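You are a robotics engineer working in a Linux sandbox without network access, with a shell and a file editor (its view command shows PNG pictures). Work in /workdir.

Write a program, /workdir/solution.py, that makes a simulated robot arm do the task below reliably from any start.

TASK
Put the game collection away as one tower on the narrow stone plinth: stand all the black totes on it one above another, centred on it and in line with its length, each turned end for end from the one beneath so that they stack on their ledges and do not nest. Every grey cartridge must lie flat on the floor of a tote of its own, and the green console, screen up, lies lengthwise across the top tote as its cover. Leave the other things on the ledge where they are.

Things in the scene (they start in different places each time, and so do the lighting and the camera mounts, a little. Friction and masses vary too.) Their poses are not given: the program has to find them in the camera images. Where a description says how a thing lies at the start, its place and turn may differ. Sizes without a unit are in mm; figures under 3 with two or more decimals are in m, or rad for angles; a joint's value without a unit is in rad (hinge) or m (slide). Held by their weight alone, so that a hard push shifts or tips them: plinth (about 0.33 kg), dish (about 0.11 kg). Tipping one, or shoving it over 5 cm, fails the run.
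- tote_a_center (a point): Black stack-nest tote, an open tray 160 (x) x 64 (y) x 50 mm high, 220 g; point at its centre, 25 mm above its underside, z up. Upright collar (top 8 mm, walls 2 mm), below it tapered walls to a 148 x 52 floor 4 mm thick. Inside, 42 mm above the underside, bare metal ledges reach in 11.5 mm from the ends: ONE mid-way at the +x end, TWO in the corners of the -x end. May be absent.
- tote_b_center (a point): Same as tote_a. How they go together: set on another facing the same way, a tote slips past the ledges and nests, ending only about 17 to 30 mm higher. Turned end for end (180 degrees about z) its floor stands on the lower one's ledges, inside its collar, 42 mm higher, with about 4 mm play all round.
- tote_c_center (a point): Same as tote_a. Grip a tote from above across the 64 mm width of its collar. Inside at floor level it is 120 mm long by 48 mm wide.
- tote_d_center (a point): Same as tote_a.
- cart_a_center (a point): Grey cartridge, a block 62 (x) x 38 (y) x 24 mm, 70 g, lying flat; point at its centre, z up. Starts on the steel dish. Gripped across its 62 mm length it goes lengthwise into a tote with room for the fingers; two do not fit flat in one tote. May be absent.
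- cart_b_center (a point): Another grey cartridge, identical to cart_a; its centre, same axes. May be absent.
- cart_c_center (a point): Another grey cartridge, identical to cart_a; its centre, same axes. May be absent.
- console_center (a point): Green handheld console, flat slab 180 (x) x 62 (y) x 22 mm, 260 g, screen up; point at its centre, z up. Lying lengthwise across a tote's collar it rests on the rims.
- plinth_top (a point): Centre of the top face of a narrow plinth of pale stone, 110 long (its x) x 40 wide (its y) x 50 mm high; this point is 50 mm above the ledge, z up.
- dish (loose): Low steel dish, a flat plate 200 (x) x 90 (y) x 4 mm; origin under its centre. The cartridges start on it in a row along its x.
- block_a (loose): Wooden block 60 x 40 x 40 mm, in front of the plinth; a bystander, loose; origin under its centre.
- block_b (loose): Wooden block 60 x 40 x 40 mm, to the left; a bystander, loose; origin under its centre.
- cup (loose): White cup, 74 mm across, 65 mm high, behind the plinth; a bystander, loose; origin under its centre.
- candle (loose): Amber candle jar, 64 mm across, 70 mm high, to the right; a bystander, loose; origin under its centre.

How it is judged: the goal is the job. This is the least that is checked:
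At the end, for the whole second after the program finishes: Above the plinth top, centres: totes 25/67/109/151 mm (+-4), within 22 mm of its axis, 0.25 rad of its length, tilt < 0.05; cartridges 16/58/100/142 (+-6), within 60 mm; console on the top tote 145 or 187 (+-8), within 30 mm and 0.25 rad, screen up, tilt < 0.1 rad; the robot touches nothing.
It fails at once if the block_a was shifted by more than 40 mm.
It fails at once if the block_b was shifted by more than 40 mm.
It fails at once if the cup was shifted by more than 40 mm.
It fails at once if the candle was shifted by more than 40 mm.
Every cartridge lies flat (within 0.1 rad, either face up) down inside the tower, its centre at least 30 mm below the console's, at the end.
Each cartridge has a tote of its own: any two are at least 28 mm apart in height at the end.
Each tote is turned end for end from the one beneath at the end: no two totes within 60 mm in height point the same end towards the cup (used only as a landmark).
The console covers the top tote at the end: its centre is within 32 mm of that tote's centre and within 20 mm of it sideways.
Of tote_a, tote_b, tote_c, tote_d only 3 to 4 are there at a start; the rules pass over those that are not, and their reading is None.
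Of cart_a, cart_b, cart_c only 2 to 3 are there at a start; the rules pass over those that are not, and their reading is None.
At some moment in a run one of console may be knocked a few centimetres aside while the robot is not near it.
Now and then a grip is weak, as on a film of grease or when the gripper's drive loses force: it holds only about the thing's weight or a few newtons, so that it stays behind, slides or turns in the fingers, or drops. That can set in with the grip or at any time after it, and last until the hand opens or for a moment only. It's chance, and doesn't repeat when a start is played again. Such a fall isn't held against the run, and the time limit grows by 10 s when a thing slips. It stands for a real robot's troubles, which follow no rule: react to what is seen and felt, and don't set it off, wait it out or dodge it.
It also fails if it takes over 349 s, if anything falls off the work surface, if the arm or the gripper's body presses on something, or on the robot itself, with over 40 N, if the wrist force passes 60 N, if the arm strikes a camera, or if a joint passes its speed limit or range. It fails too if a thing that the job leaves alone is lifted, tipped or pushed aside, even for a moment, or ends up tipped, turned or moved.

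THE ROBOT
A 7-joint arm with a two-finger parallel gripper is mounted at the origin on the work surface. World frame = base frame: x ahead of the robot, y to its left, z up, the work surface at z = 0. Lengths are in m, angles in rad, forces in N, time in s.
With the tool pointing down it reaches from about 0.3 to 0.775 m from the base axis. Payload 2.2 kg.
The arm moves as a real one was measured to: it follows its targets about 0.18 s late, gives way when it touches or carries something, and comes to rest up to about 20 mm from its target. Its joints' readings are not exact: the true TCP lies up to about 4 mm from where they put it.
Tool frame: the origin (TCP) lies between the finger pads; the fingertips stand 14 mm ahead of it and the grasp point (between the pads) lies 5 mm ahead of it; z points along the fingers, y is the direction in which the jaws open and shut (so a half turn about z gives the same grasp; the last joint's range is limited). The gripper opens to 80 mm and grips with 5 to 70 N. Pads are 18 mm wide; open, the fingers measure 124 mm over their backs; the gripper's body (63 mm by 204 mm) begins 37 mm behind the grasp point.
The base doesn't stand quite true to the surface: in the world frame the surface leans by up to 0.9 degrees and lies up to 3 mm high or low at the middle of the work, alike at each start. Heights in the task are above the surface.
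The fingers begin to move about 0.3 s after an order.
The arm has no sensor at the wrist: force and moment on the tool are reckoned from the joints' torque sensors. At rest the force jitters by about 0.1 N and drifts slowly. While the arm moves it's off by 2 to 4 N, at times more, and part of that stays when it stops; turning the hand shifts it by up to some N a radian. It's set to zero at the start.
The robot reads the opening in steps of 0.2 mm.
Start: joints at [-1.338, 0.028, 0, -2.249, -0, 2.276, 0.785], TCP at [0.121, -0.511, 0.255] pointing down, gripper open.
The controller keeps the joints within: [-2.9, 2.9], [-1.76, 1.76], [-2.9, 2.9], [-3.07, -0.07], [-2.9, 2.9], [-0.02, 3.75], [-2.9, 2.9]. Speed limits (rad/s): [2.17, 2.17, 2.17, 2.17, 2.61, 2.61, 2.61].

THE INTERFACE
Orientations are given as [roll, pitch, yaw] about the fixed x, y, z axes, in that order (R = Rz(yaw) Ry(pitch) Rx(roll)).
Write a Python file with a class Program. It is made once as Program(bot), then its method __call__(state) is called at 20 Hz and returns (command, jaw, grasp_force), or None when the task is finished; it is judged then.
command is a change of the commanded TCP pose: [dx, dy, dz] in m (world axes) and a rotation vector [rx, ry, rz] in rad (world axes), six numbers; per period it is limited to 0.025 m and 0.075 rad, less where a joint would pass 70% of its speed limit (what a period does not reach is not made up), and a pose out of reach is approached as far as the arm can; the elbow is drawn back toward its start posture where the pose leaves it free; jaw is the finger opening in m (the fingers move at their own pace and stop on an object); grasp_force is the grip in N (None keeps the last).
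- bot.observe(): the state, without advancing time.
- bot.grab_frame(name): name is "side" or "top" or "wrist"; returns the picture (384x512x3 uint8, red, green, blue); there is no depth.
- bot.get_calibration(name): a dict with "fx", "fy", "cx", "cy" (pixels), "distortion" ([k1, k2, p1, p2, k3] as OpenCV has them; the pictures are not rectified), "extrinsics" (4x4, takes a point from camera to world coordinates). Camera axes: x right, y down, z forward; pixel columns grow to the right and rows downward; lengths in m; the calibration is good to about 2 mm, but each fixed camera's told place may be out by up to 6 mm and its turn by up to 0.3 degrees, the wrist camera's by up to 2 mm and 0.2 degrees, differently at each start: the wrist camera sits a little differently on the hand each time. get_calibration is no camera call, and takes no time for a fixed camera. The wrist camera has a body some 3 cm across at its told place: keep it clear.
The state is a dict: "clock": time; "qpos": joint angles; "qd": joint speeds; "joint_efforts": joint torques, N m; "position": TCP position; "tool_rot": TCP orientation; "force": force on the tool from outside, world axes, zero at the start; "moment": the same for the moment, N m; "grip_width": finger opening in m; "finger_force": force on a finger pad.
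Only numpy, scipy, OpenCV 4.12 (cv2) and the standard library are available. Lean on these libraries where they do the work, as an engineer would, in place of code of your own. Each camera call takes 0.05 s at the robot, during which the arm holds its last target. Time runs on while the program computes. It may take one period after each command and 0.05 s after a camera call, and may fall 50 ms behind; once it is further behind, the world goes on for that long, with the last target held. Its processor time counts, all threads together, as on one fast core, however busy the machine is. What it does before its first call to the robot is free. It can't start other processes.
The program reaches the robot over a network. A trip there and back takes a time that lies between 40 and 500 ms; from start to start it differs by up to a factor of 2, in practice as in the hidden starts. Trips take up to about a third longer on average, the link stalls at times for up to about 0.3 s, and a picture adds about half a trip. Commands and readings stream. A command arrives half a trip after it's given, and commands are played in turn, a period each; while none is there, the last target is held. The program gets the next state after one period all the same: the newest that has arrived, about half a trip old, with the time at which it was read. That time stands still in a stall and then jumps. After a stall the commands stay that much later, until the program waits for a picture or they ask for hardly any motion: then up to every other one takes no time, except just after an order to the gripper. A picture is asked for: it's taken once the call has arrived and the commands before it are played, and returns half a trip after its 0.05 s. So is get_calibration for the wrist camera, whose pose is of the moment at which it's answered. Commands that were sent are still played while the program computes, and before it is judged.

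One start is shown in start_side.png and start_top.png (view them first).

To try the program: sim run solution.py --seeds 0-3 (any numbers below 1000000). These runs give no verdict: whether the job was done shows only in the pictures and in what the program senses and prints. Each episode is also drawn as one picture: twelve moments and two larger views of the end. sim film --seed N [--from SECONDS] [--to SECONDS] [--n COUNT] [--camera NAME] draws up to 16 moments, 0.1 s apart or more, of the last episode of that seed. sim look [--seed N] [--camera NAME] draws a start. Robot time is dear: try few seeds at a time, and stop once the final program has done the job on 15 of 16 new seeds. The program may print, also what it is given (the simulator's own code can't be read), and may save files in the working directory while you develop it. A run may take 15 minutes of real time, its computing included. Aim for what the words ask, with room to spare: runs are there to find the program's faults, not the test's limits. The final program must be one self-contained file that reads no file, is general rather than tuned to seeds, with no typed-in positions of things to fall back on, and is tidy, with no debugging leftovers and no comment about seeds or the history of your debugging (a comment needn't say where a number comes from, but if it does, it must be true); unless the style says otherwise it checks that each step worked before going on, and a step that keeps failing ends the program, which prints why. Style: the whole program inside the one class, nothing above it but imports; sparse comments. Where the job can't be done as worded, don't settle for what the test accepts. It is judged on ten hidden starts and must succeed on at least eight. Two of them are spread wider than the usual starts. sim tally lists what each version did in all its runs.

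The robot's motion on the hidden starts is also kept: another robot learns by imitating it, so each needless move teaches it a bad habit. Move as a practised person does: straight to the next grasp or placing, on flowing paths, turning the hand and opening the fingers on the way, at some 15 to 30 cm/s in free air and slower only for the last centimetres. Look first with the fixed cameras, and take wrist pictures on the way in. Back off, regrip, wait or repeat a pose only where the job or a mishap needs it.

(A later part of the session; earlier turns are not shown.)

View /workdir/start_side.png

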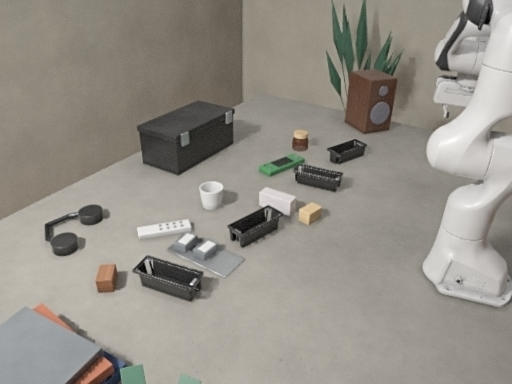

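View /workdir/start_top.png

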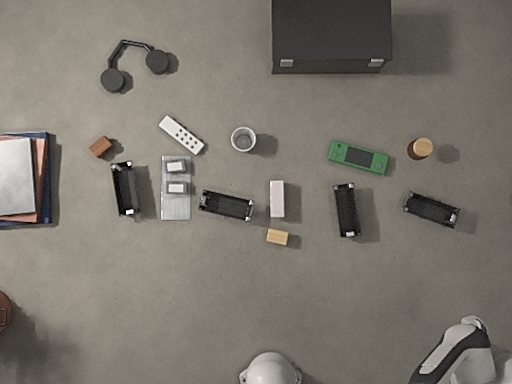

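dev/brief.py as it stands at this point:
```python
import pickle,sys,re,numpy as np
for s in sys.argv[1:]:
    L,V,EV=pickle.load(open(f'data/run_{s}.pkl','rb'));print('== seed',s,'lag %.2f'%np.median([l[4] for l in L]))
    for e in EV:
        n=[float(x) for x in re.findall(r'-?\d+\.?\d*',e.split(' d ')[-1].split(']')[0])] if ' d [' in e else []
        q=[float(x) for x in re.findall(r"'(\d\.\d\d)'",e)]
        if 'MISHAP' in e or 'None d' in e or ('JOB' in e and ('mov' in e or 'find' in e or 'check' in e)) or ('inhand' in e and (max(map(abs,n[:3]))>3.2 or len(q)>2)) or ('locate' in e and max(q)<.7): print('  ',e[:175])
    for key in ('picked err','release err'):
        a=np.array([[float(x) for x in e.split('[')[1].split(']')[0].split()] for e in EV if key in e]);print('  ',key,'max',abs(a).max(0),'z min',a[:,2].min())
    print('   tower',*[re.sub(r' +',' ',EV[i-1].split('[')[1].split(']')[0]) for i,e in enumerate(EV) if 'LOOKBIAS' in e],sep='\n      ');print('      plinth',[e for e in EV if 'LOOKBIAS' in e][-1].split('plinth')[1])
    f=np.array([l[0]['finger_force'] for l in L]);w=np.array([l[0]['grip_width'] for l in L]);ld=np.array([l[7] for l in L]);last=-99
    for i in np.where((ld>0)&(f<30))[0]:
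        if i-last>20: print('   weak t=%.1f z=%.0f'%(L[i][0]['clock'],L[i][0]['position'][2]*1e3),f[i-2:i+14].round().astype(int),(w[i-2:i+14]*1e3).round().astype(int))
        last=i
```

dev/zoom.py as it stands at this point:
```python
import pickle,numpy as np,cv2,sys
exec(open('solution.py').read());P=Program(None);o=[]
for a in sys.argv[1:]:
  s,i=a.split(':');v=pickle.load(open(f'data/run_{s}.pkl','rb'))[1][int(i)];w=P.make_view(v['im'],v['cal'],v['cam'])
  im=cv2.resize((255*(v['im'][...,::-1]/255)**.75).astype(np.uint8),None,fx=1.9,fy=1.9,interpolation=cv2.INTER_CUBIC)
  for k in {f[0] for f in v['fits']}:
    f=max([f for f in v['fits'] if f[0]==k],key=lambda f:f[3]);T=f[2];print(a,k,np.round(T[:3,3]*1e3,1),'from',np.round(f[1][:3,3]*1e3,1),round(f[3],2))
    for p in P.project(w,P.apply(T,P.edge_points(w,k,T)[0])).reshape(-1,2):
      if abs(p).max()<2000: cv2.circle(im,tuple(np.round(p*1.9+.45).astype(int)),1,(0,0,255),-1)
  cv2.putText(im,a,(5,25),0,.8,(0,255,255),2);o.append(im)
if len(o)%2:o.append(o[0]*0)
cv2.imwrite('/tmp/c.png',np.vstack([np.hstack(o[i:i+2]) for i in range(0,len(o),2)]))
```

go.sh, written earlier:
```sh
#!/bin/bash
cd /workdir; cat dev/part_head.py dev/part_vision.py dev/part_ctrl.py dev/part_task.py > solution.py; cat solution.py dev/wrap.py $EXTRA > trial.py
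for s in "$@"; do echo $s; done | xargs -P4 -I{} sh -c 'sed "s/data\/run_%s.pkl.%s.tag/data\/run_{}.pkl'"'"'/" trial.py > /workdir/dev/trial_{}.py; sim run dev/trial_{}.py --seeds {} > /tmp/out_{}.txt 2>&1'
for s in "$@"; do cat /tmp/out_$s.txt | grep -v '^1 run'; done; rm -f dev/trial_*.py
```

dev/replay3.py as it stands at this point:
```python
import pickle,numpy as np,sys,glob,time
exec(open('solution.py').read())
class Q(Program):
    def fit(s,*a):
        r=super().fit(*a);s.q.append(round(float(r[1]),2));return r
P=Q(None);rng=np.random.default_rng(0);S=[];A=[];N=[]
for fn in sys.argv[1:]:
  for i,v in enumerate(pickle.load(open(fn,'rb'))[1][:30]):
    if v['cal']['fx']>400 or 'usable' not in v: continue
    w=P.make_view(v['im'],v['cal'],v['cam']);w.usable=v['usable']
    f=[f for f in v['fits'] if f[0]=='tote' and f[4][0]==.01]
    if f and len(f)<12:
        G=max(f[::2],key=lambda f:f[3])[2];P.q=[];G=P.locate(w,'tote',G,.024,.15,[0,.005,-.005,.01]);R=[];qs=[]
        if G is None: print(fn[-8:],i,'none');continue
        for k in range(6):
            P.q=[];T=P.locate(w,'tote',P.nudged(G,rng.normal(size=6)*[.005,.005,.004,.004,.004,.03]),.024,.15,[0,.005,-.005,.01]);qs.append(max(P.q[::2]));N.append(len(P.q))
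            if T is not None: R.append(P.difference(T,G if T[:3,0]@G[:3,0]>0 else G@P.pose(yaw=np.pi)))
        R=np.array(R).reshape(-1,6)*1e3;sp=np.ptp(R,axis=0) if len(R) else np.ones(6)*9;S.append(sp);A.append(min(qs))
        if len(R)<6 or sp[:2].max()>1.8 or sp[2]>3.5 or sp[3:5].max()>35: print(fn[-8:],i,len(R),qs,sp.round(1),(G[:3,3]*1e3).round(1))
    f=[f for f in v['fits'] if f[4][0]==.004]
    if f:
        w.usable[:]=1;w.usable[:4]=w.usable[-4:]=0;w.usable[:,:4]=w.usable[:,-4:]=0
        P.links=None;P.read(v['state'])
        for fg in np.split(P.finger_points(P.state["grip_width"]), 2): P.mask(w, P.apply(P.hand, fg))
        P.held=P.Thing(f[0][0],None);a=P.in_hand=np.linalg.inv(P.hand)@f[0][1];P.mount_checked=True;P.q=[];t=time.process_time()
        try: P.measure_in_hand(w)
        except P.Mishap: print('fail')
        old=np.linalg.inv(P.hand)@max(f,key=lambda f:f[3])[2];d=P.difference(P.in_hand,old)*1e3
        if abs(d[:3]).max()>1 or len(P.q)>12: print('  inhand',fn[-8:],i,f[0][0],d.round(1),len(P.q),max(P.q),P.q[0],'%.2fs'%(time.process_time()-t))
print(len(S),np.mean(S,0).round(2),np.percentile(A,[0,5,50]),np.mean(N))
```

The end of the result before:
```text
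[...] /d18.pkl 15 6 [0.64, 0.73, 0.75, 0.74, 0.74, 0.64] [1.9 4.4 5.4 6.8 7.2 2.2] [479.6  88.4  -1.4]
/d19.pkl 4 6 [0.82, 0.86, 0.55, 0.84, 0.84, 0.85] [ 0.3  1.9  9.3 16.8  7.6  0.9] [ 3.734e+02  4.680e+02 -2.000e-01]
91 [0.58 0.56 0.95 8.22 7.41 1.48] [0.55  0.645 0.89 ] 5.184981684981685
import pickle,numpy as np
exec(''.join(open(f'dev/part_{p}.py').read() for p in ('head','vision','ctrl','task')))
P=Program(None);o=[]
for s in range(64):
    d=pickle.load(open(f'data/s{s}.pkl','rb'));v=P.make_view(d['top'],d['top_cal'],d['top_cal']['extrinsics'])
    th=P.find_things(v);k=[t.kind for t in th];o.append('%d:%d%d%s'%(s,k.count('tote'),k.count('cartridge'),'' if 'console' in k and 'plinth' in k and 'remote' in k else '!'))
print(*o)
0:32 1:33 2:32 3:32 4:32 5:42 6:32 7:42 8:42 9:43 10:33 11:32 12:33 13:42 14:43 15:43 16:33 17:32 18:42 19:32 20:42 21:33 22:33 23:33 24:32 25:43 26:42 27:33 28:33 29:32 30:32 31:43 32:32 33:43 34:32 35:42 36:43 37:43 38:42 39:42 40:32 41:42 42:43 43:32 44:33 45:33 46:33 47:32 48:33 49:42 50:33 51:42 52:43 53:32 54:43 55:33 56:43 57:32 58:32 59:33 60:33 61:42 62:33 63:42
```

```bash
cd /workdir; sed -i 's/        for k in range(6):/        if G[2,3]<.02: G[2,3]=P.on_table(*G[:2,3])[2,3]\n        for k in range(6):/; s/\[.005,.005,.004,.004/[.005,.005,.0015,.004/' dev/replay3.py; OMP_NUM_THREADS=1 python3 dev/replay3.py data/keep/{b3,c6,c7,c8,c9,d15,d16,d18,d19}.pkl | grep -v inhand; dev/go.sh 20 21 22 23; python3 dev/brief.py 20 21 22 23
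```

```text
p/c6.pkl 22 6 [0.71, 0.69, 0.7, 0.68, 0.67, 0.7] [2.  0.5 2.2 4.9 3.6 3.9] [421.2 -83.2   3.7]
p/c7.pkl 9 6 [0.76, 0.63, 0.64, 0.77, 0.76, 0.67] [ 3.   2.1  5.3 13.7  8.7  4.9] [ 523.9 -189.7    3.5]
p/c9.pkl 21 6 [0.79, 0.79, 0.58, 0.79, 0.79, 0.79] [ 0.5  2.   0.3 10.   3.4  1.4] [575.9  46.   53.1]
91 [0.37 0.39 0.49 8.24 7.47 1.35] [0.58  0.665 0.89 ] 4.089743589743589
seed 20: ran (89.71 s, 0.72 s of it while the program computed)
  peaks (forces smoothed over 0.04 s; joint_speed as a share of its limit): {'wrist_N': 7.33, 'joint_speed': 0.59}
  printed:
    While loading a cartridge: the grip on the cartridge has gone weak.
    While loading a cartridge: the grip on the cartridge has gone weak.
    The tower is complete.
seed 20 drawn, picture: /workdir/pics/film_94_20.png
seed 21: ran (74.62 s, 0.79 s of it while the program computed)
  peaks (forces smoothed over 0.04 s; joint_speed as a share of its limit): {'wrist_N': 8.16, 'joint_speed': 0.49}
  printed:
    The tower is complete.
seed 21 drawn, picture: /workdir/pics/film_91_21.png
seed 22: ran (74.33 s, 1.07 s of it while the program computed)
  peaks (forces smoothed over 0.04 s; joint_speed as a share of its limit): {'wrist_N': 5.61, 'joint_speed': 0.54}
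  printed:
    The tower is complete.
seed 22 drawn, picture: /workdir/pics/film_92_22.png
seed 23: ran (95.96 s, 0.81 s of it while the program computed)
  peaks (forces smoothed over 0.04 s; joint_speed as a share of its limit): {'wrist_N': 8.05, 'joint_speed': 0.65}
  printed:
    The tower is complete.
seed 23 drawn, picture: /workdir/pics/film_93_23.png
== seed 20 lag 0.31
   7.5 MISHAP w 62.0 f 9 [624.1 208.1 65.2 | 3.133 -0.002 0.174]
   25.5  inhand pic 5 [0.3 -0.0 50.2 | 3.141 0.001 -0.002] d [ 0.  -0.  -1.2 -0.2  1.3 -1.5] 5 ['0.87', '0.64', '0.47', '0.86', '0.74']
   34.1 MISHAP w 62.0 f 12 [616.6 141.9 149.8 | 3.140 0.000 0.105]
   73.9  inhand pic 17 [-0.2 0.1 50.3 | 3.141 -0.003 3.140] d [-0.3  0.1  0.1  0.5  3.4 -1.2] 8 ['0.85', '0.64', '0.44', '0.89', '0.88', '0.78', '0.61', '0.42']
   85.1  inhand pic 21 [-1.7 0.1 18.3 | 3.140 0.011 -3.141] d [ -1.5   0.1  -2.2   1.3 -11.3   0.5] 7 ['0.86', '0.86', '0.48', '0.86', '0.75', '0.55', '0.86']
   picked err max [1.2 1.3 1.9 4.7 1.8 5.6] z min -0.7
   release err max [1.2 1.6 2.9 3.7 4.1 8.3] z min 1.0
   tower
      606.0 20.9 51.0 | -0.004 0.007 -0.022
      606.3 22.9 93.4 | 0.001 -0.004 3.118
      607.1 23.0 135.9 | -0.002 0.002 -0.027
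      607.6 21.0 176.9 | 0.005 -0.007 3.115
      607.5 20.2 227.1 | 0.003 -0.001 3.114
      plinth  [606.5 20.8 1.3 | -0.004 0.006 -0.018] False
   weak t=7.0 z=28 [50 50 21 10  9  9  9  9  9  9  9  9  9  9  9  9] [62 62 62 62 62 62 62 62 62 62 62 62 62 62 62 62]
   weak t=33.8 z=121 [50 50 15 14 13 13 12 12 12 12 12 12 12 12 12 12] [62 62 62 62 62 62 62 62 62 62 62 62 62 62 62 62]
== seed 21 lag 0.30
   70.0  inhand pic 18 [-1.6 0.2 22.3 | 3.141 0.014 3.137] d [ -1.4   0.2  -0.2   0.8 -13.9  -4.7] 17 ['0.78', '0.42', '0.51', '0.82', '0.71', '0.65', '0.83', '0.52']
   picked err max [0.8 1.  1.7 6.3 3.5 3.2] z min -0.7
   release err max [1.7 1.  5.  1.9 5.9 4.9] z min 0.8
   tower
      636.0 58.6 50.3 | 0.006 -0.003 2.814
      636.9 59.3 92.6 | -0.004 -0.001 -0.329
      637.4 59.1 134.7 | 0.005 -0.003 2.811
      637.0 58.4 184.3 | 0.007 -0.001 2.810
      plinth  [635.6 58.7 1.0 | 0.007 -0.004 2.810] True
== seed 22 lag 0.35
   18.2  inhand pic 4 [-1.8 0.3 24.9 | -3.135 -0.002 -1.570] d [-2.   0.3 -0.4 -1.8 -6.6  0.6] 24 ['0.72', '0.72', '0.30', '0.42', '0.69', '0.54', '0.72', '0.43']
   43.2  locate tote pic 10 [481.7 -91.0 -1.2 | 0.006 -0.003 1.733] d [-0.8  2.3 -3.2] ['0.60', '0.65', '0.60', '0.67', '0.61', '0.41', '0.62', '0.66'] 0.11s ev 2.43
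   69.6  inhand pic 18 [-1.2 0.4 21.5 | 3.139 0.007 3.141] d [-0.7  0.4  0.1  2.4 -7.2 -0.6] 4 ['0.88', '0.45', '0.53', '0.86']
   picked err max [1.1 0.7 1.2 6.2 2.1 7.1] z min 0.0
   release err max [1.7 0.7 2.7 3.  6.1 6.5] z min 1.4
   tower
      467.5 99.0 50.2 | -0.008 0.009 0.080
      469.2 99.0 92.5 | 0.003 -0.005 -3.062
      470.3 97.2 134.5 | -0.005 0.003 0.079
      469.2 98.8 184.3 | 0.003 -0.006 -3.059
      plinth  [467.7 98.4 0.5 | -0.005 0.008 0.083] False
== seed 23 lag 0.38
   22.6 JOB moving a cartridge clear 0.04s lag 0.36 table [ 0.003  -0.0056 -0.0027]
   42.9 JOB moving the console clear 0.01s lag 0.43 table [ 0.003  -0.0053 -0.0028]
   91.2  inhand pic 20 [-0.8 0.2 22.1 | -3.141 0.017 -3.139] d [  0.    0.2   0.2  -1.  -16.7   2.8] 12 ['0.82', '0.39', '0.44', '0.84', '0.70', '0.78', '0.42', '0.52']
   picked err max [1.1 1.5 1.4 4.9 4.1 5.5] z min 0.1
   release err max [2.1 3.8 3.6 4.2 4.5 4.2] z min 1.7
   tower
      513.0 -4.0 52.6 | -0.007 0.007 -0.344
      513.7 -3.7 94.9 | 0.005 -0.003 2.798
      513.0 -3.1 137.0 | -0.003 0.005 -0.341
      512.8 -4.8 187.0 | 0.006 -0.004 2.800
      plinth  [513.1 -4.3 3.1 | 0.004 -0.004 2.799] False
```

```bash
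cd /workdir; python3 dev/show.py 20 | cut -c1-150 | head -40; python3 dev/zoom.py 21:5 22:4 22:10 20:5; python3 dev/show.py 21 | cut -c1-130 | head -16
```

View /workdir/pics/film_94_20.png

View /tmp/c.png

```text
0.8 JOB loading a cartridge 0.03s lag 0.27 table [ 0.003  -0.005  -0.0035]
5.1  locate cartridge pic 1 [623.6 205.4 4.2 | 0.007 0.003 1.702] d [ 2.5  7.5 -1.5] ['1.00'] 0.00s ev 2.82
6.8  picked err [ 0.3 -0.1 -0.7 -2.2 -1.6  0.5] w 61.7 f 50 open 0.078 [-0.3 -0.0 24.3 | 3.142 0.000 -1.571]
7.5 MISHAP w 62.0 f 9 [624.1 208.1 65.2 | 3.133 -0.002 0.174]
10.2  release err [ 1.  -1.1  1.  -3.2 -1.1  4.4] F [-3.7 -8.3  2.5]
10.9 JOB loading a cartridge 0.03s lag 0.31 table [ 0.002  -0.0056 -0.0046]
12.4  locate cartridge pic 2 [484.3 474.7 0.5 | 0.010 0.003 2.122] d [-1.8  0.8  1. ] ['1.00'] 0.00s ev 3.01
14.1  picked err [-0.4 -0.6  0.7 -1.5  0.4  0.4] w 61.7 f 50 open 0.078 [0.7 -0.0 25.7 | 3.142 0.000 -1.571]
16.3  inhand pic 3 [0.0 -0.9 25.2 | -3.133 0.005 -1.573] d [-0.7 -0.9 -0.5  5.4 -8.3 -2. ] 1 ['1.00']
16.3  locate tote pic 3 [467.8 314.9 1.8 | -0.004 0.005 -0.148] d [-0.2 -3.9  1. ] ['0.84'] 0.01s ev 2.50
18.3  release err [ 0.8  0.9  1.7 -0.6 -2.   4.1] F [ -0.6 -11.1   0.5]
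18.7 JOB stacking a tote 0.03s lag 0.29 table [ 0.0023 -0.0068 -0.0034]
21.4  locate tote pic 4 [467.7 314.4 0.7 | -0.003 0.004 -0.149] d [-0.1 -0.5 -1.1] ['0.89'] 0.02s ev 2.31
21.4  locate cartridge pic 4 [469.7 316.7 4.5 | 0.003 -0.004 2.990] d [ 2.   2.3 -0.2] ['1.00'] 0.00s ev 1.68
23.1  picked err [-0.1  0.5  1.4  1.6  1.7 -5.6] w 63.6 f 50 open 0.08 [0.3 -0.0 51.4 | -3.142 0.000 0.000]
25.5  inhand pic 5 [0.3 -0.0 50.2 | 3.141 0.001 -0.002] d [ 0.  -0.  -1.2 -0.2  1.3 -1.5] 5 ['0.87', '0.64', '0.47', '0.86', '0.74']
27.2  release err [-1.1 -0.4  2.7 -1.5  1.8 -3. ] F [-5.7 -4.8  2.6]
29.2  locate tote pic 6 [606.0 20.9 51.0 | -0.004 0.007 -0.022] d [ 0.3  0.3 -1.5] ['0.90'] 0.01s ev 2.59
29.2  LOOKBIAS rad 0.3 tan 0.3 z -1.5 plinth [606.5 20.8 1.3 | -0.004 0.006 -0.018] False
29.2  locate cartridge pic 6 [607.6 23.5 54.7 | 0.004 -0.007 3.123] d [ 1.8  2.7 -1. ] ['1.00'] 0.01s ev 1.95
29.2 JOB loading a cartridge 0.02s lag 0.31 table [ 0.0023 -0.0068 -0.0034]
31.2  locate cartridge pic 7 [688.8 225.3 5.5 | 0.010 0.001 1.807] d [1.3 0.7 1.3] ['1.00'] 0.00s ev 2.86
32.9  picked err [ 0.2 -1.3  0.4 -4.7 -1.2  4.5] w 61.5 f 50 open 0.078 [0.1 -0.0 25.4 | 3.142 0.000 -1.571]
34.1 MISHAP w 62.0 f 12 [616.6 141.9 149.8 | 3.140 0.000 0.105]
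37.3  release err [-0.8  0.3  2.1  1.1  0.3  8.3] F [-5.8 -3.5  0.9]
38.0 JOB loading a cartridge 0.01s lag 0.50 table [ 0.0025 -0.005  -0.0033]
39.7  locate cartridge pic 8 [559.3 301.1 2.3 | 0.008 0.003 1.479] d [0.  0.7 0.6] ['1.00'] 0.01s ev 2.93
41.3  picked err [-1.2  0.5  1.3  0.6  1.8  2.2] w 61.5 f 50 open 0.078 [1.3 -0.0 26.3 | 3.142 0.000 -1.571]
44.4  inhand pic 9 [0.1 -0.1 26.8 | -3.119 0.007 -1.568] d [ -1.2  -0.1   0.5   7.  -22.3   3. ] 1 ['1.00']
44.4  locate tote pic 9 [427.7 -126.2 3.2 | -0.005 -0.005 -1.912] d [-1.  -1.2 -0.1] ['0.75', '0.74', '0.52', '0.65', '0.75', '0.76', '0.74', '0.75'] 
46.5  release err [ 0.9  0.6  2.8  0.5 -0.7  2.3] F [-4.2 -2.8  1.5]
46.9 JOB stacking a tote 0.01s lag 0.31 table [ 0.0025 -0.0049 -0.0032]
49.6  locate tote pic 10 [427.3 -124.2 3.1 | -0.005 -0.003 -1.909] d [-0.4  2.  -0.1] ['0.89'] 0.01s ev 2.16
49.6  locate cartridge pic 10 [429.4 -125.1 8.6 | 0.005 0.002 1.234] d [ 2.1 -0.9  1.5] ['1.00'] 0.00s ev 2.09
51.3  picked err [-0.4  0.1  1.9  1.8  1.   4.4] w 63.6 f 50 open 0.08 [-0.0 -0.0 51.9 | 3.142 0.000 3.142]
53.7  inhand pic 11 [0.4 0.1 51.6 | 3.140 0.002 -3.137] d [ 0.5  0.1 -0.3  1.6 -1.7  4.1] 1 ['0.94']
55.1  release err [ 0.5  1.6  2.9  0.1 -2.7  0.6] F [-4.9 -3.4  0.6]
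57.0  locate tote pic 12 [606.3 22.9 93.4 | 0.001 -0.004 3.118] d [-1.1  0.2 -1.8] ['0.89'] 0.01s ev 2.27
57.0  LOOKBIAS rad -1.1 tan 0.3 z -1.8 plinth [606.5 20.8 1.3 | -0.004 0.006 -0.018] False
57.0  locate cartridge pic 12 [605.6 21.0 98.5 | -0.001 0.003 -0.023] d [-1.2 -1.8  0.2] ['1.00'] 0.00s ev 2.95
21:5 tote [635.9  58.8  51. ] from [636.7  58.8  51.7] 0.99
21:5 cartridge [637.6  59.2  54.3] from [635.9  58.9  55. ] 0.78
22:4 tote [511.6 381.4  -1.3] from [512.9 382.   -0.9] 0.93
22:4 cartridge [493.6 417.1 116.4] from [491.7 423.  111.3] 0.75
22:10 tote [482.4 -89.8  -3. ] from [482.5 -93.3  -3. ] 0.69
22:10 cartridge [486.7 -91.2   4.6] from [486.3 -91.1   2.7] 1.0
20:5 tote [609.2 132.6 113.2] from [609.2 132.6 112. ] 0.87
20:5 plinth [606.5  20.8   1.3] from [609.8  18.4   1.5] 0.76
0.8 JOB loading a cartridge 0.02s lag 0.28 table [ 0.003  -0.005  -0.0035]
5.0  locate cartridge pic 1 [473.4 285.5 4.9 | 0.007 0.003 1.441] d [-5.5 -7.2 -1.2] ['1.00'] 0.00s ev 3.86
6.7  picked err [ 0.5 -1.  -0.7 -6.3 -1.9 -1.9] w 61.7 f 50 open 0.078 [-0.7 -0.0 24.3 | 3.142 0.000 -1.571]
10.7  inhand pic 2 [-2.0 -1.2 23.9 | -3.125 0.007 -1.577] d [ -1.3  -1.2  -0.4   6.9 -16.1  -6.1] 1 ['1.00']
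10.7  locate tote pic 2 [546.5 -394.4 3.7 | 0.005 0.002 2.063] d [ 2.7  0.1 -0.2] ['1.00'] 0.01s ev 2.06
12.7  release err [ 0.2 -0.6  2.2  0.2 -2.8  3.5] F [-0.7  2.2  3. ]
13.2 JOB stacking a tote 0.02s lag 0.31 table [ 0.0022 -0.0049 -0.0043]
15.8  locate tote pic 3 [545.5 -395.6 3.1 | 0.005 0.006 2.061] d [-1.  -1.2 -0.5] ['0.86'] 0.01s ev 2.86
15.8  locate cartridge pic 3 [549.4 -394.7 7.5 | 0.005 0.006 2.060] d [3.9 0.8 0.4] ['1.00'] 0.01s ev 2.61
17.6  picked err [-0.4 -0.3  0.8  0.9 -0.2 -0.8] w 63.6 f 50 open 0.08 [-0.0 -0.0 50.8 | 3.142 0.000 3.142]
20.3  inhand pic 4 [-0.4 0.3 49.9 | 3.139 -0.001 -3.141] d [-0.4  0.3 -0.9  3.   1.5  0.2] 1 ['0.90']
22.1  release err [-1.2 -1.   2.  -0.7 -1.1  4.9] F [-0.8  1.3 -1.2]
24.0  locate tote pic 5 [636.0 58.6 50.3 | 0.006 -0.003 2.814] d [ 0.2 -0.6 -1.4] ['0.99'] 0.01s ev 3.32
24.0  LOOKBIAS rad 0.2 tan -0.6 z -1.4 plinth [636.7 59.9 1.3 | 0.006 -0.003 2.810] True
24.0  locate cartridge pic 5 [637.6 59.2 54.3 | 0.005 -0.002 2.803] d [ 1.7  0.3 -0.7] ['0.56', '0.68', '0.24', '0.24', '0.78'] 0.
24.0 JOB loading a cartridge 0.01s lag 0.30 table [ 0.0022 -0.0049 -0.0043]
```

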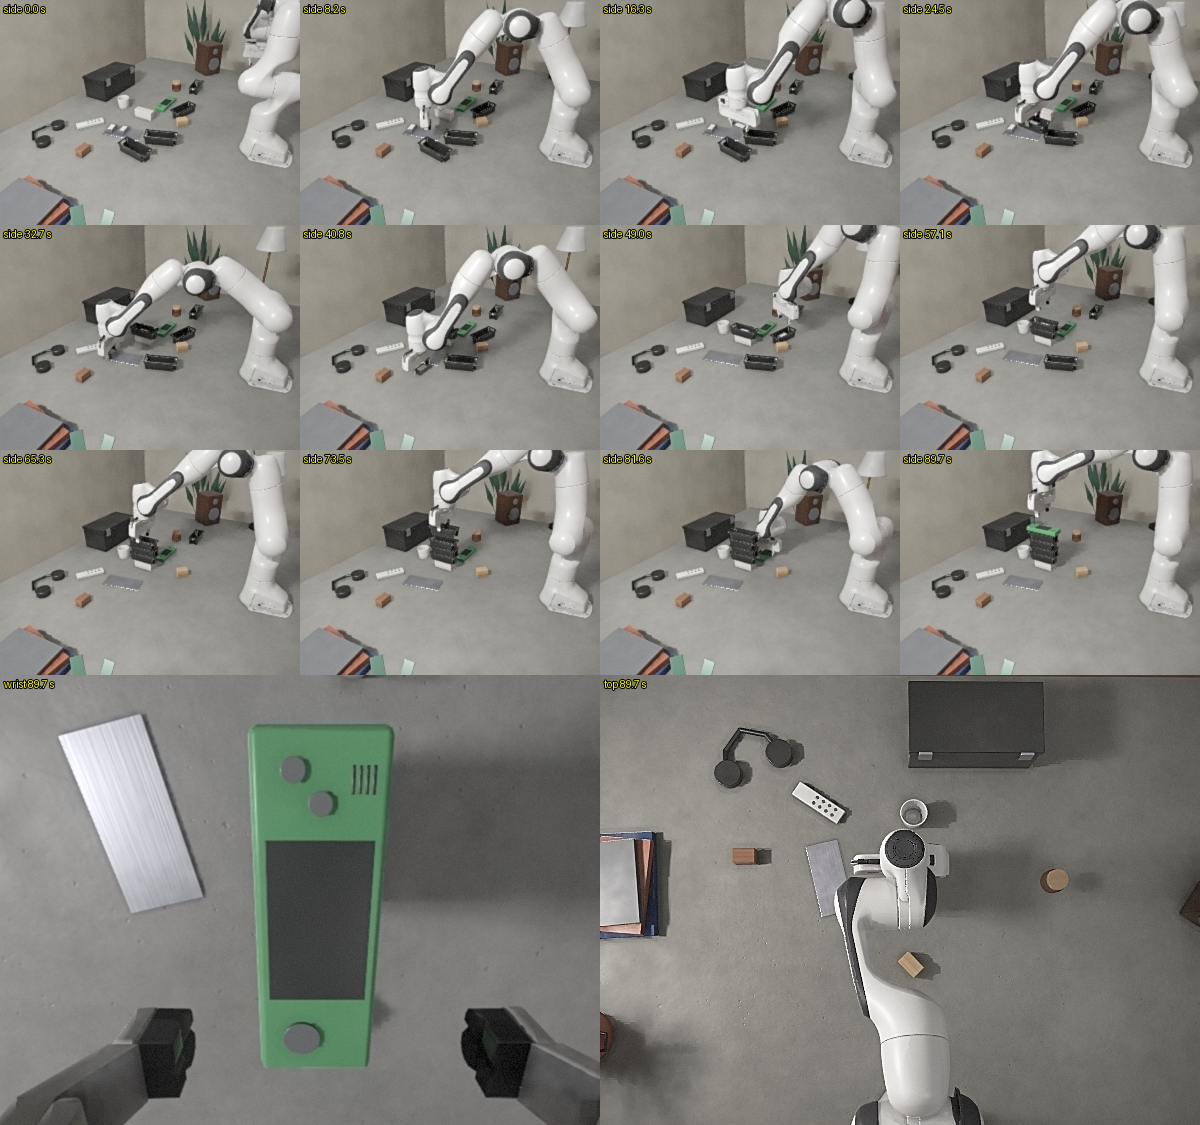

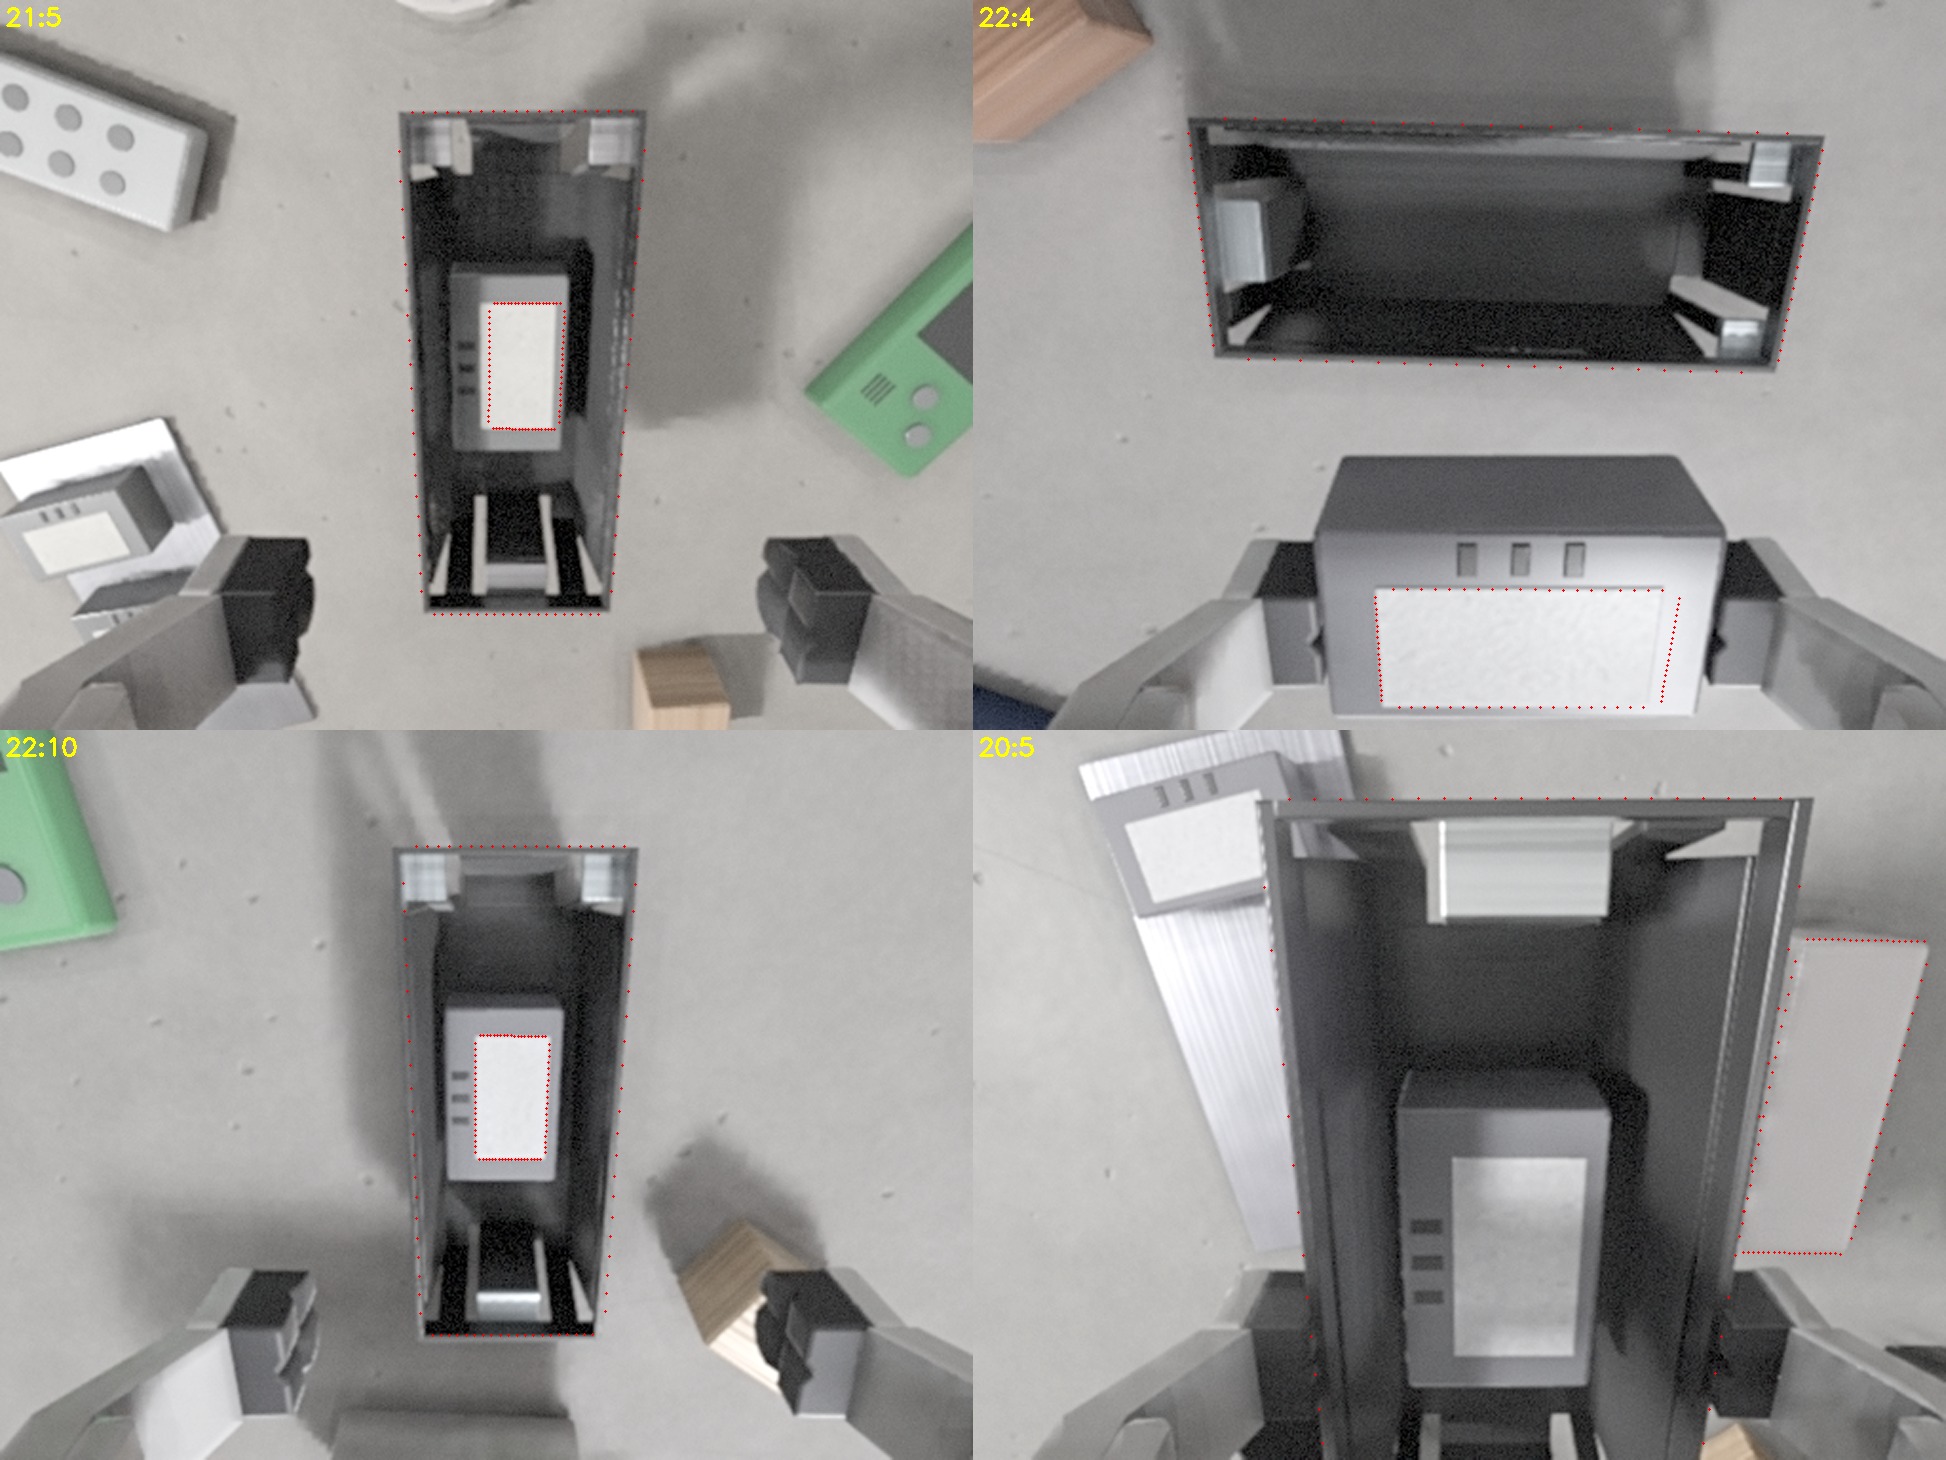

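```bash
cd /workdir; python3 dev/zoom.py 21:4 22:5 23:5 23:4; python3 dev/show.py 23 | cut -c1-130 | grep -v LOOK
```

View /tmp/c.png

```text
21:4 plinth [638.4  58.2   0.9] from [636.7  59.9   1.3] 0.46
21:4 tote [598.6 -45.9 111.8] from [599.  -45.8 111. ] 0.9
22:5 cartridge [513.3 379.5   3.4] from [512.  378.    2.9] 1.0
22:5 tote [512.7 381.5  -1.1] from [512.5 381.9  -1.3] 0.86
23:5 cartridge [ 593.9 -355.4    7.6] from [ 593.6 -356.2    7.4] 1.0
23:4 cartridge [516.3 335.1 116.8] from [516.9 336.8 114.9] 1.0
23:4 tote [532.4 384.    2.1] from [532.7 385.4   1.1] 0.86
0.9 JOB loading a cartridge 0.05s lag 0.33 table [ 0.003  -0.005  -0.0035]
3.5  locate cartridge pic 1 [467.8 -347.2 8.8 | 0.007 0.003 1.597] d [1.6 0.1 0.4] ['1.00'] 0.00s ev 2.57
5.2  picked err [ 0.3 -0.7  0.6 -3.7  3.2  5.5] w 61.5 f 50 open 0.078 [-0.1 -0.0 25.6 | 3.142 0.000 -1.571]
8.4  inhand pic 2 [-0.7 -0.9 25.0 | -3.132 0.004 -1.569] d [-0.6 -0.9 -0.6  4.  -9.9  2. ] 1 ['1.00']
8.4  locate tote pic 2 [477.6 114.0 2.4 | -0.002 0.004 -0.115] d [-2.1 -0.8 -0.5] ['0.87'] 0.01s ev 3.88
10.4  release err [ 1.8 -0.5  2.6 -4.2 -2.6  3.9] F [-11.4   0.4   0.9]
10.8 JOB loading a cartridge 0.05s lag 0.35 table [ 0.0029 -0.005  -0.0046]
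14.4  locate cartridge pic 3 [534.1 -342.8 7.1 | 0.006 0.004 1.545] d [ 1.7  1.2 -1.3] ['1.00'] 0.01s ev 2.41
16.1  picked err [-0.5 -0.5  0.2  1.4 -1.6  1.7] w 61.7 f 50 open 0.078 [0.5 -0.0 25.2 | 3.142 0.000 -1.571]
20.2  inhand pic 4 [-1.3 0.1 23.3 | -3.125 -0.001 -1.570] d [ -1.8   0.1  -1.9  -1.1 -16.7   0.6] 1 ['1.00']
20.2  locate tote pic 4 [532.4 384.0 2.1 | -0.005 0.003 -0.378] d [0.3 2.7 0.9] ['0.86'] 0.01s ev 3.77
22.2  release err [ 0.4 -0.3  1.7 -1.5 -1.5 -3.8] F [-11.3   1.8   1.8]
22.6 JOB moving a cartridge clear 0.04s lag 0.36 table [ 0.003  -0.0056 -0.0027]
27.0  locate cartridge pic 5 [593.9 -355.4 7.6 | 0.005 0.003 1.484] d [ 1.7 -2.2  0.2] ['1.00'] 0.01s ev 3.96
28.7  picked err [ 0.2  1.4  0.3  4.5 -2.1  1.5] w 37.7 f 50 open 0.054 [-1.6 -0.0 25.3 | -3.142 0.000 0.000]
31.2  release err [2.1 3.8 2.  1.  4.4 1.5] F [-10.7  -3.7   2.4]
31.6 JOB stacking a tote 0.03s lag 0.36 table [ 0.003  -0.0053 -0.0028]
35.2  locate tote pic 6 [475.9 112.3 4.4 | -0.001 0.008 -0.113] d [-1.7 -1.8  2. ] ['0.64', '0.76', '0.56', '0.65', '0.55', '0.75'
35.2  locate cartridge pic 6 [479.5 113.8 6.6 | 0.001 -0.005 3.027] d [ 3.5  1.5 -1.8] ['1.00'] 0.01s ev 4.11
37.1  picked err [-0.9  1.5  0.9 -1.2  0.9  0.8] w 63.6 f 50 open 0.08 [1.1 -0.0 50.9 | -3.142 0.000 0.000]
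38.9  inhand pic 7 [-1.5 0.1 52.1 | -3.140 0.001 -0.005] d [-2.7  0.1  1.2  1.6  0.8 -4.9] 2 ['0.34', '0.93']
40.8  release err [ 0.  -0.7  3.6 -2.8  3.4 -4.2] F [-3.6  5.4 -2. ]
42.9  locate tote pic 8 [513.0 -4.0 52.6 | -0.007 0.007 -0.344] d [-0.1  1.  -2.5] ['0.94'] 0.01s ev 3.71
42.9  locate cartridge pic 8 [518.3 -4.0 56.6 | 0.007 -0.006 2.794] d [ 5.1  0.5 -1.3] ['1.00'] 0.01s ev 3.22
42.9 JOB moving the console clear 0.01s lag 0.43 table [ 0.003  -0.0053 -0.0028]
45.0  locate console pic 9 [582.3 142.7 3.0 | 0.006 0.002 1.621] d [-53.4   4.4   1.1] ['0.74', '0.75', '0.19', '0.35', '0.14', '0
46.9  picked err [-0.3 -1.3  1.4 -4.8  4.1 -0.3] w 61.7 f 50 open 0.078 [-1.4 -0.0 22.4 | 3.142 0.000 3.142]
49.6  release err [ 0.2 -1.1  2.6  1.2  0.9 -4.2] F [-2.5  4.   0.3]
50.0 JOB stacking a tote 0.01s lag 0.43 table [ 0.003  -0.0053 -0.0028]
54.6  locate tote pic 10 [530.3 385.5 0.9 | -0.004 0.005 -0.375] d [-2.1  1.5 -1.1] ['0.89'] 0.01s ev 3.36
54.6  locate cartridge pic 10 [534.1 386.1 4.7 | 0.004 -0.005 2.766] d [ 3.7  0.5 -0.3] ['1.00'] 0.01s ev 3.51
56.4  picked err [-0.7 -0.2  1.2 -2.7 -2.6  0.4] w 63.6 f 37 open 0.08 [-0.4 -0.0 51.2 | 3.142 0.000 3.142]
60.6  inhand pic 11 [-0.5 0.1 49.9 | 3.140 -0.007 -3.140] d [-0.1  0.1 -1.3  1.4  6.7  1.6] 1 ['1.00']
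62.1  release err [ 1.1  0.   2.1 -1.7 -4.5 -4.2] F [-4.3  4.3 -0.9]
64.1  locate tote pic 12 [513.7 -3.7 94.9 | 0.005 -0.003 2.798] d [-0.9  0.6 -1.6] ['0.95'] 0.01s ev 3.60
64.1  locate cartridge pic 12 [509.8 -3.7 98.4 | -0.005 0.002 -0.352] d [-4.4  0.3 -1.3] ['1.00'] 0.01s ev 4.51
64.1 JOB loading a cartridge 0.00s lag 0.40 table [ 0.003  -0.0053 -0.0028]
66.9  locate cartridge pic 13 [484.6 -472.3 4.9 | 0.010 -0.005 2.278] d [-2.4 -1.1 -0. ] ['1.00'] 0.01s ev 2.98
68.6  picked err [-0.  -0.1  0.1  1.   0.   4.3] w 61.7 f 50 open 0.078 [0.0 -0.0 25.1 | 3.142 0.000 -1.571]
71.2  inhand pic 14 [0.5 0.1 24.2 | -3.126 0.000 -1.570] d [  0.4   0.1  -1.    0.1 -15.2   0.6] 1 ['1.00']
71.2  locate tote pic 14 [540.1 -213.9 4.1 | -0.000 0.003 0.172] d [ 3.1 -2.   0.7] ['0.82'] 0.01s ev 2.76
73.4  release err [-0.7 -0.3  2.2 -0.3  1.8  1.5] F [-13.4  -3.3  -1.3]
73.8 JOB stacking a tote 0.00s lag 0.52 table [ 0.0031 -0.0051 -0.0029]
76.7  locate tote pic 15 [537.6 -214.7 4.0 | -0.001 0.003 0.172] d [-2.5 -0.8 -0.1] ['0.84'] 0.01s ev 3.31
76.7  locate cartridge pic 15 [538.9 -213.8 7.0 | 0.002 -0.003 -2.969] d [ 1.3  0.9 -1. ] ['1.00'] 0.01s ev 3.69
78.7  picked err [-1.1  1.2  0.8  4.9  1.5 -4.8] w 63.6 f 50 open 0.08 [0.9 -0.0 50.8 | -3.142 0.000 0.000]
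81.1  inhand pic 16 [0.6 0.1 50.4 | -3.141 0.005 -0.006] d [-0.4  0.1 -0.4  1.1  4.8 -6.1] 1 ['1.00']
82.6  release err [ 0.8  1.5  2.4  1.7 -3.4  2.7] F [-4.8  5.7 -3. ]
84.6  locate tote pic 17 [513.0 -3.1 137.0 | -0.003 0.005 -0.341] d [-1.4 -0.6 -1.5] ['1.00'] 0.01s ev 3.48
84.6  locate cartridge pic 17 [514.8 -2.8 140.6 | 0.003 -0.003 2.802] d [ 1.1  0.  -1.1] ['1.00'] 0.01s ev 3.53
84.6 JOB covering the tower 0.00s lag 0.40 table [ 0.0031 -0.0051 -0.0029]
87.0  locate console pic 19 [488.4 222.6 3.0 | 0.005 0.001 2.420] d [-3.1  2.6  0.5] ['0.88'] 0.01s 
88.7  picked err [ 0.5 -0.6  1.  -4.2 -0.9  4.4] w 61.7 f 50 open 0.078 [-0.9 -0.0 22.0 | 3.142 0.000 3.142]
91.2  inhand pic 20 [-0.8 0.2 22.1 | -3.141 0.017 -3.139] d [  0.    0.2   0.2  -1.  -16.7   2.8] 12 ['0.82', '0.39', '0.44', '0.8
92.5  release err [ 0.1 -2.4  2.2 -3.5  0.  -1.9] F [-4.7  5.1  1.2]
94.5  locate console pic 21 [512.8 -4.8 187.0 | 0.006 -0.004 2.800] d [-0.8  1.4 -1.5] ['0.90'] 0.01s 
94.5 JOB None 0.00s lag 0.37 table [ 0.0031 -0.0051 -0.0029]
```

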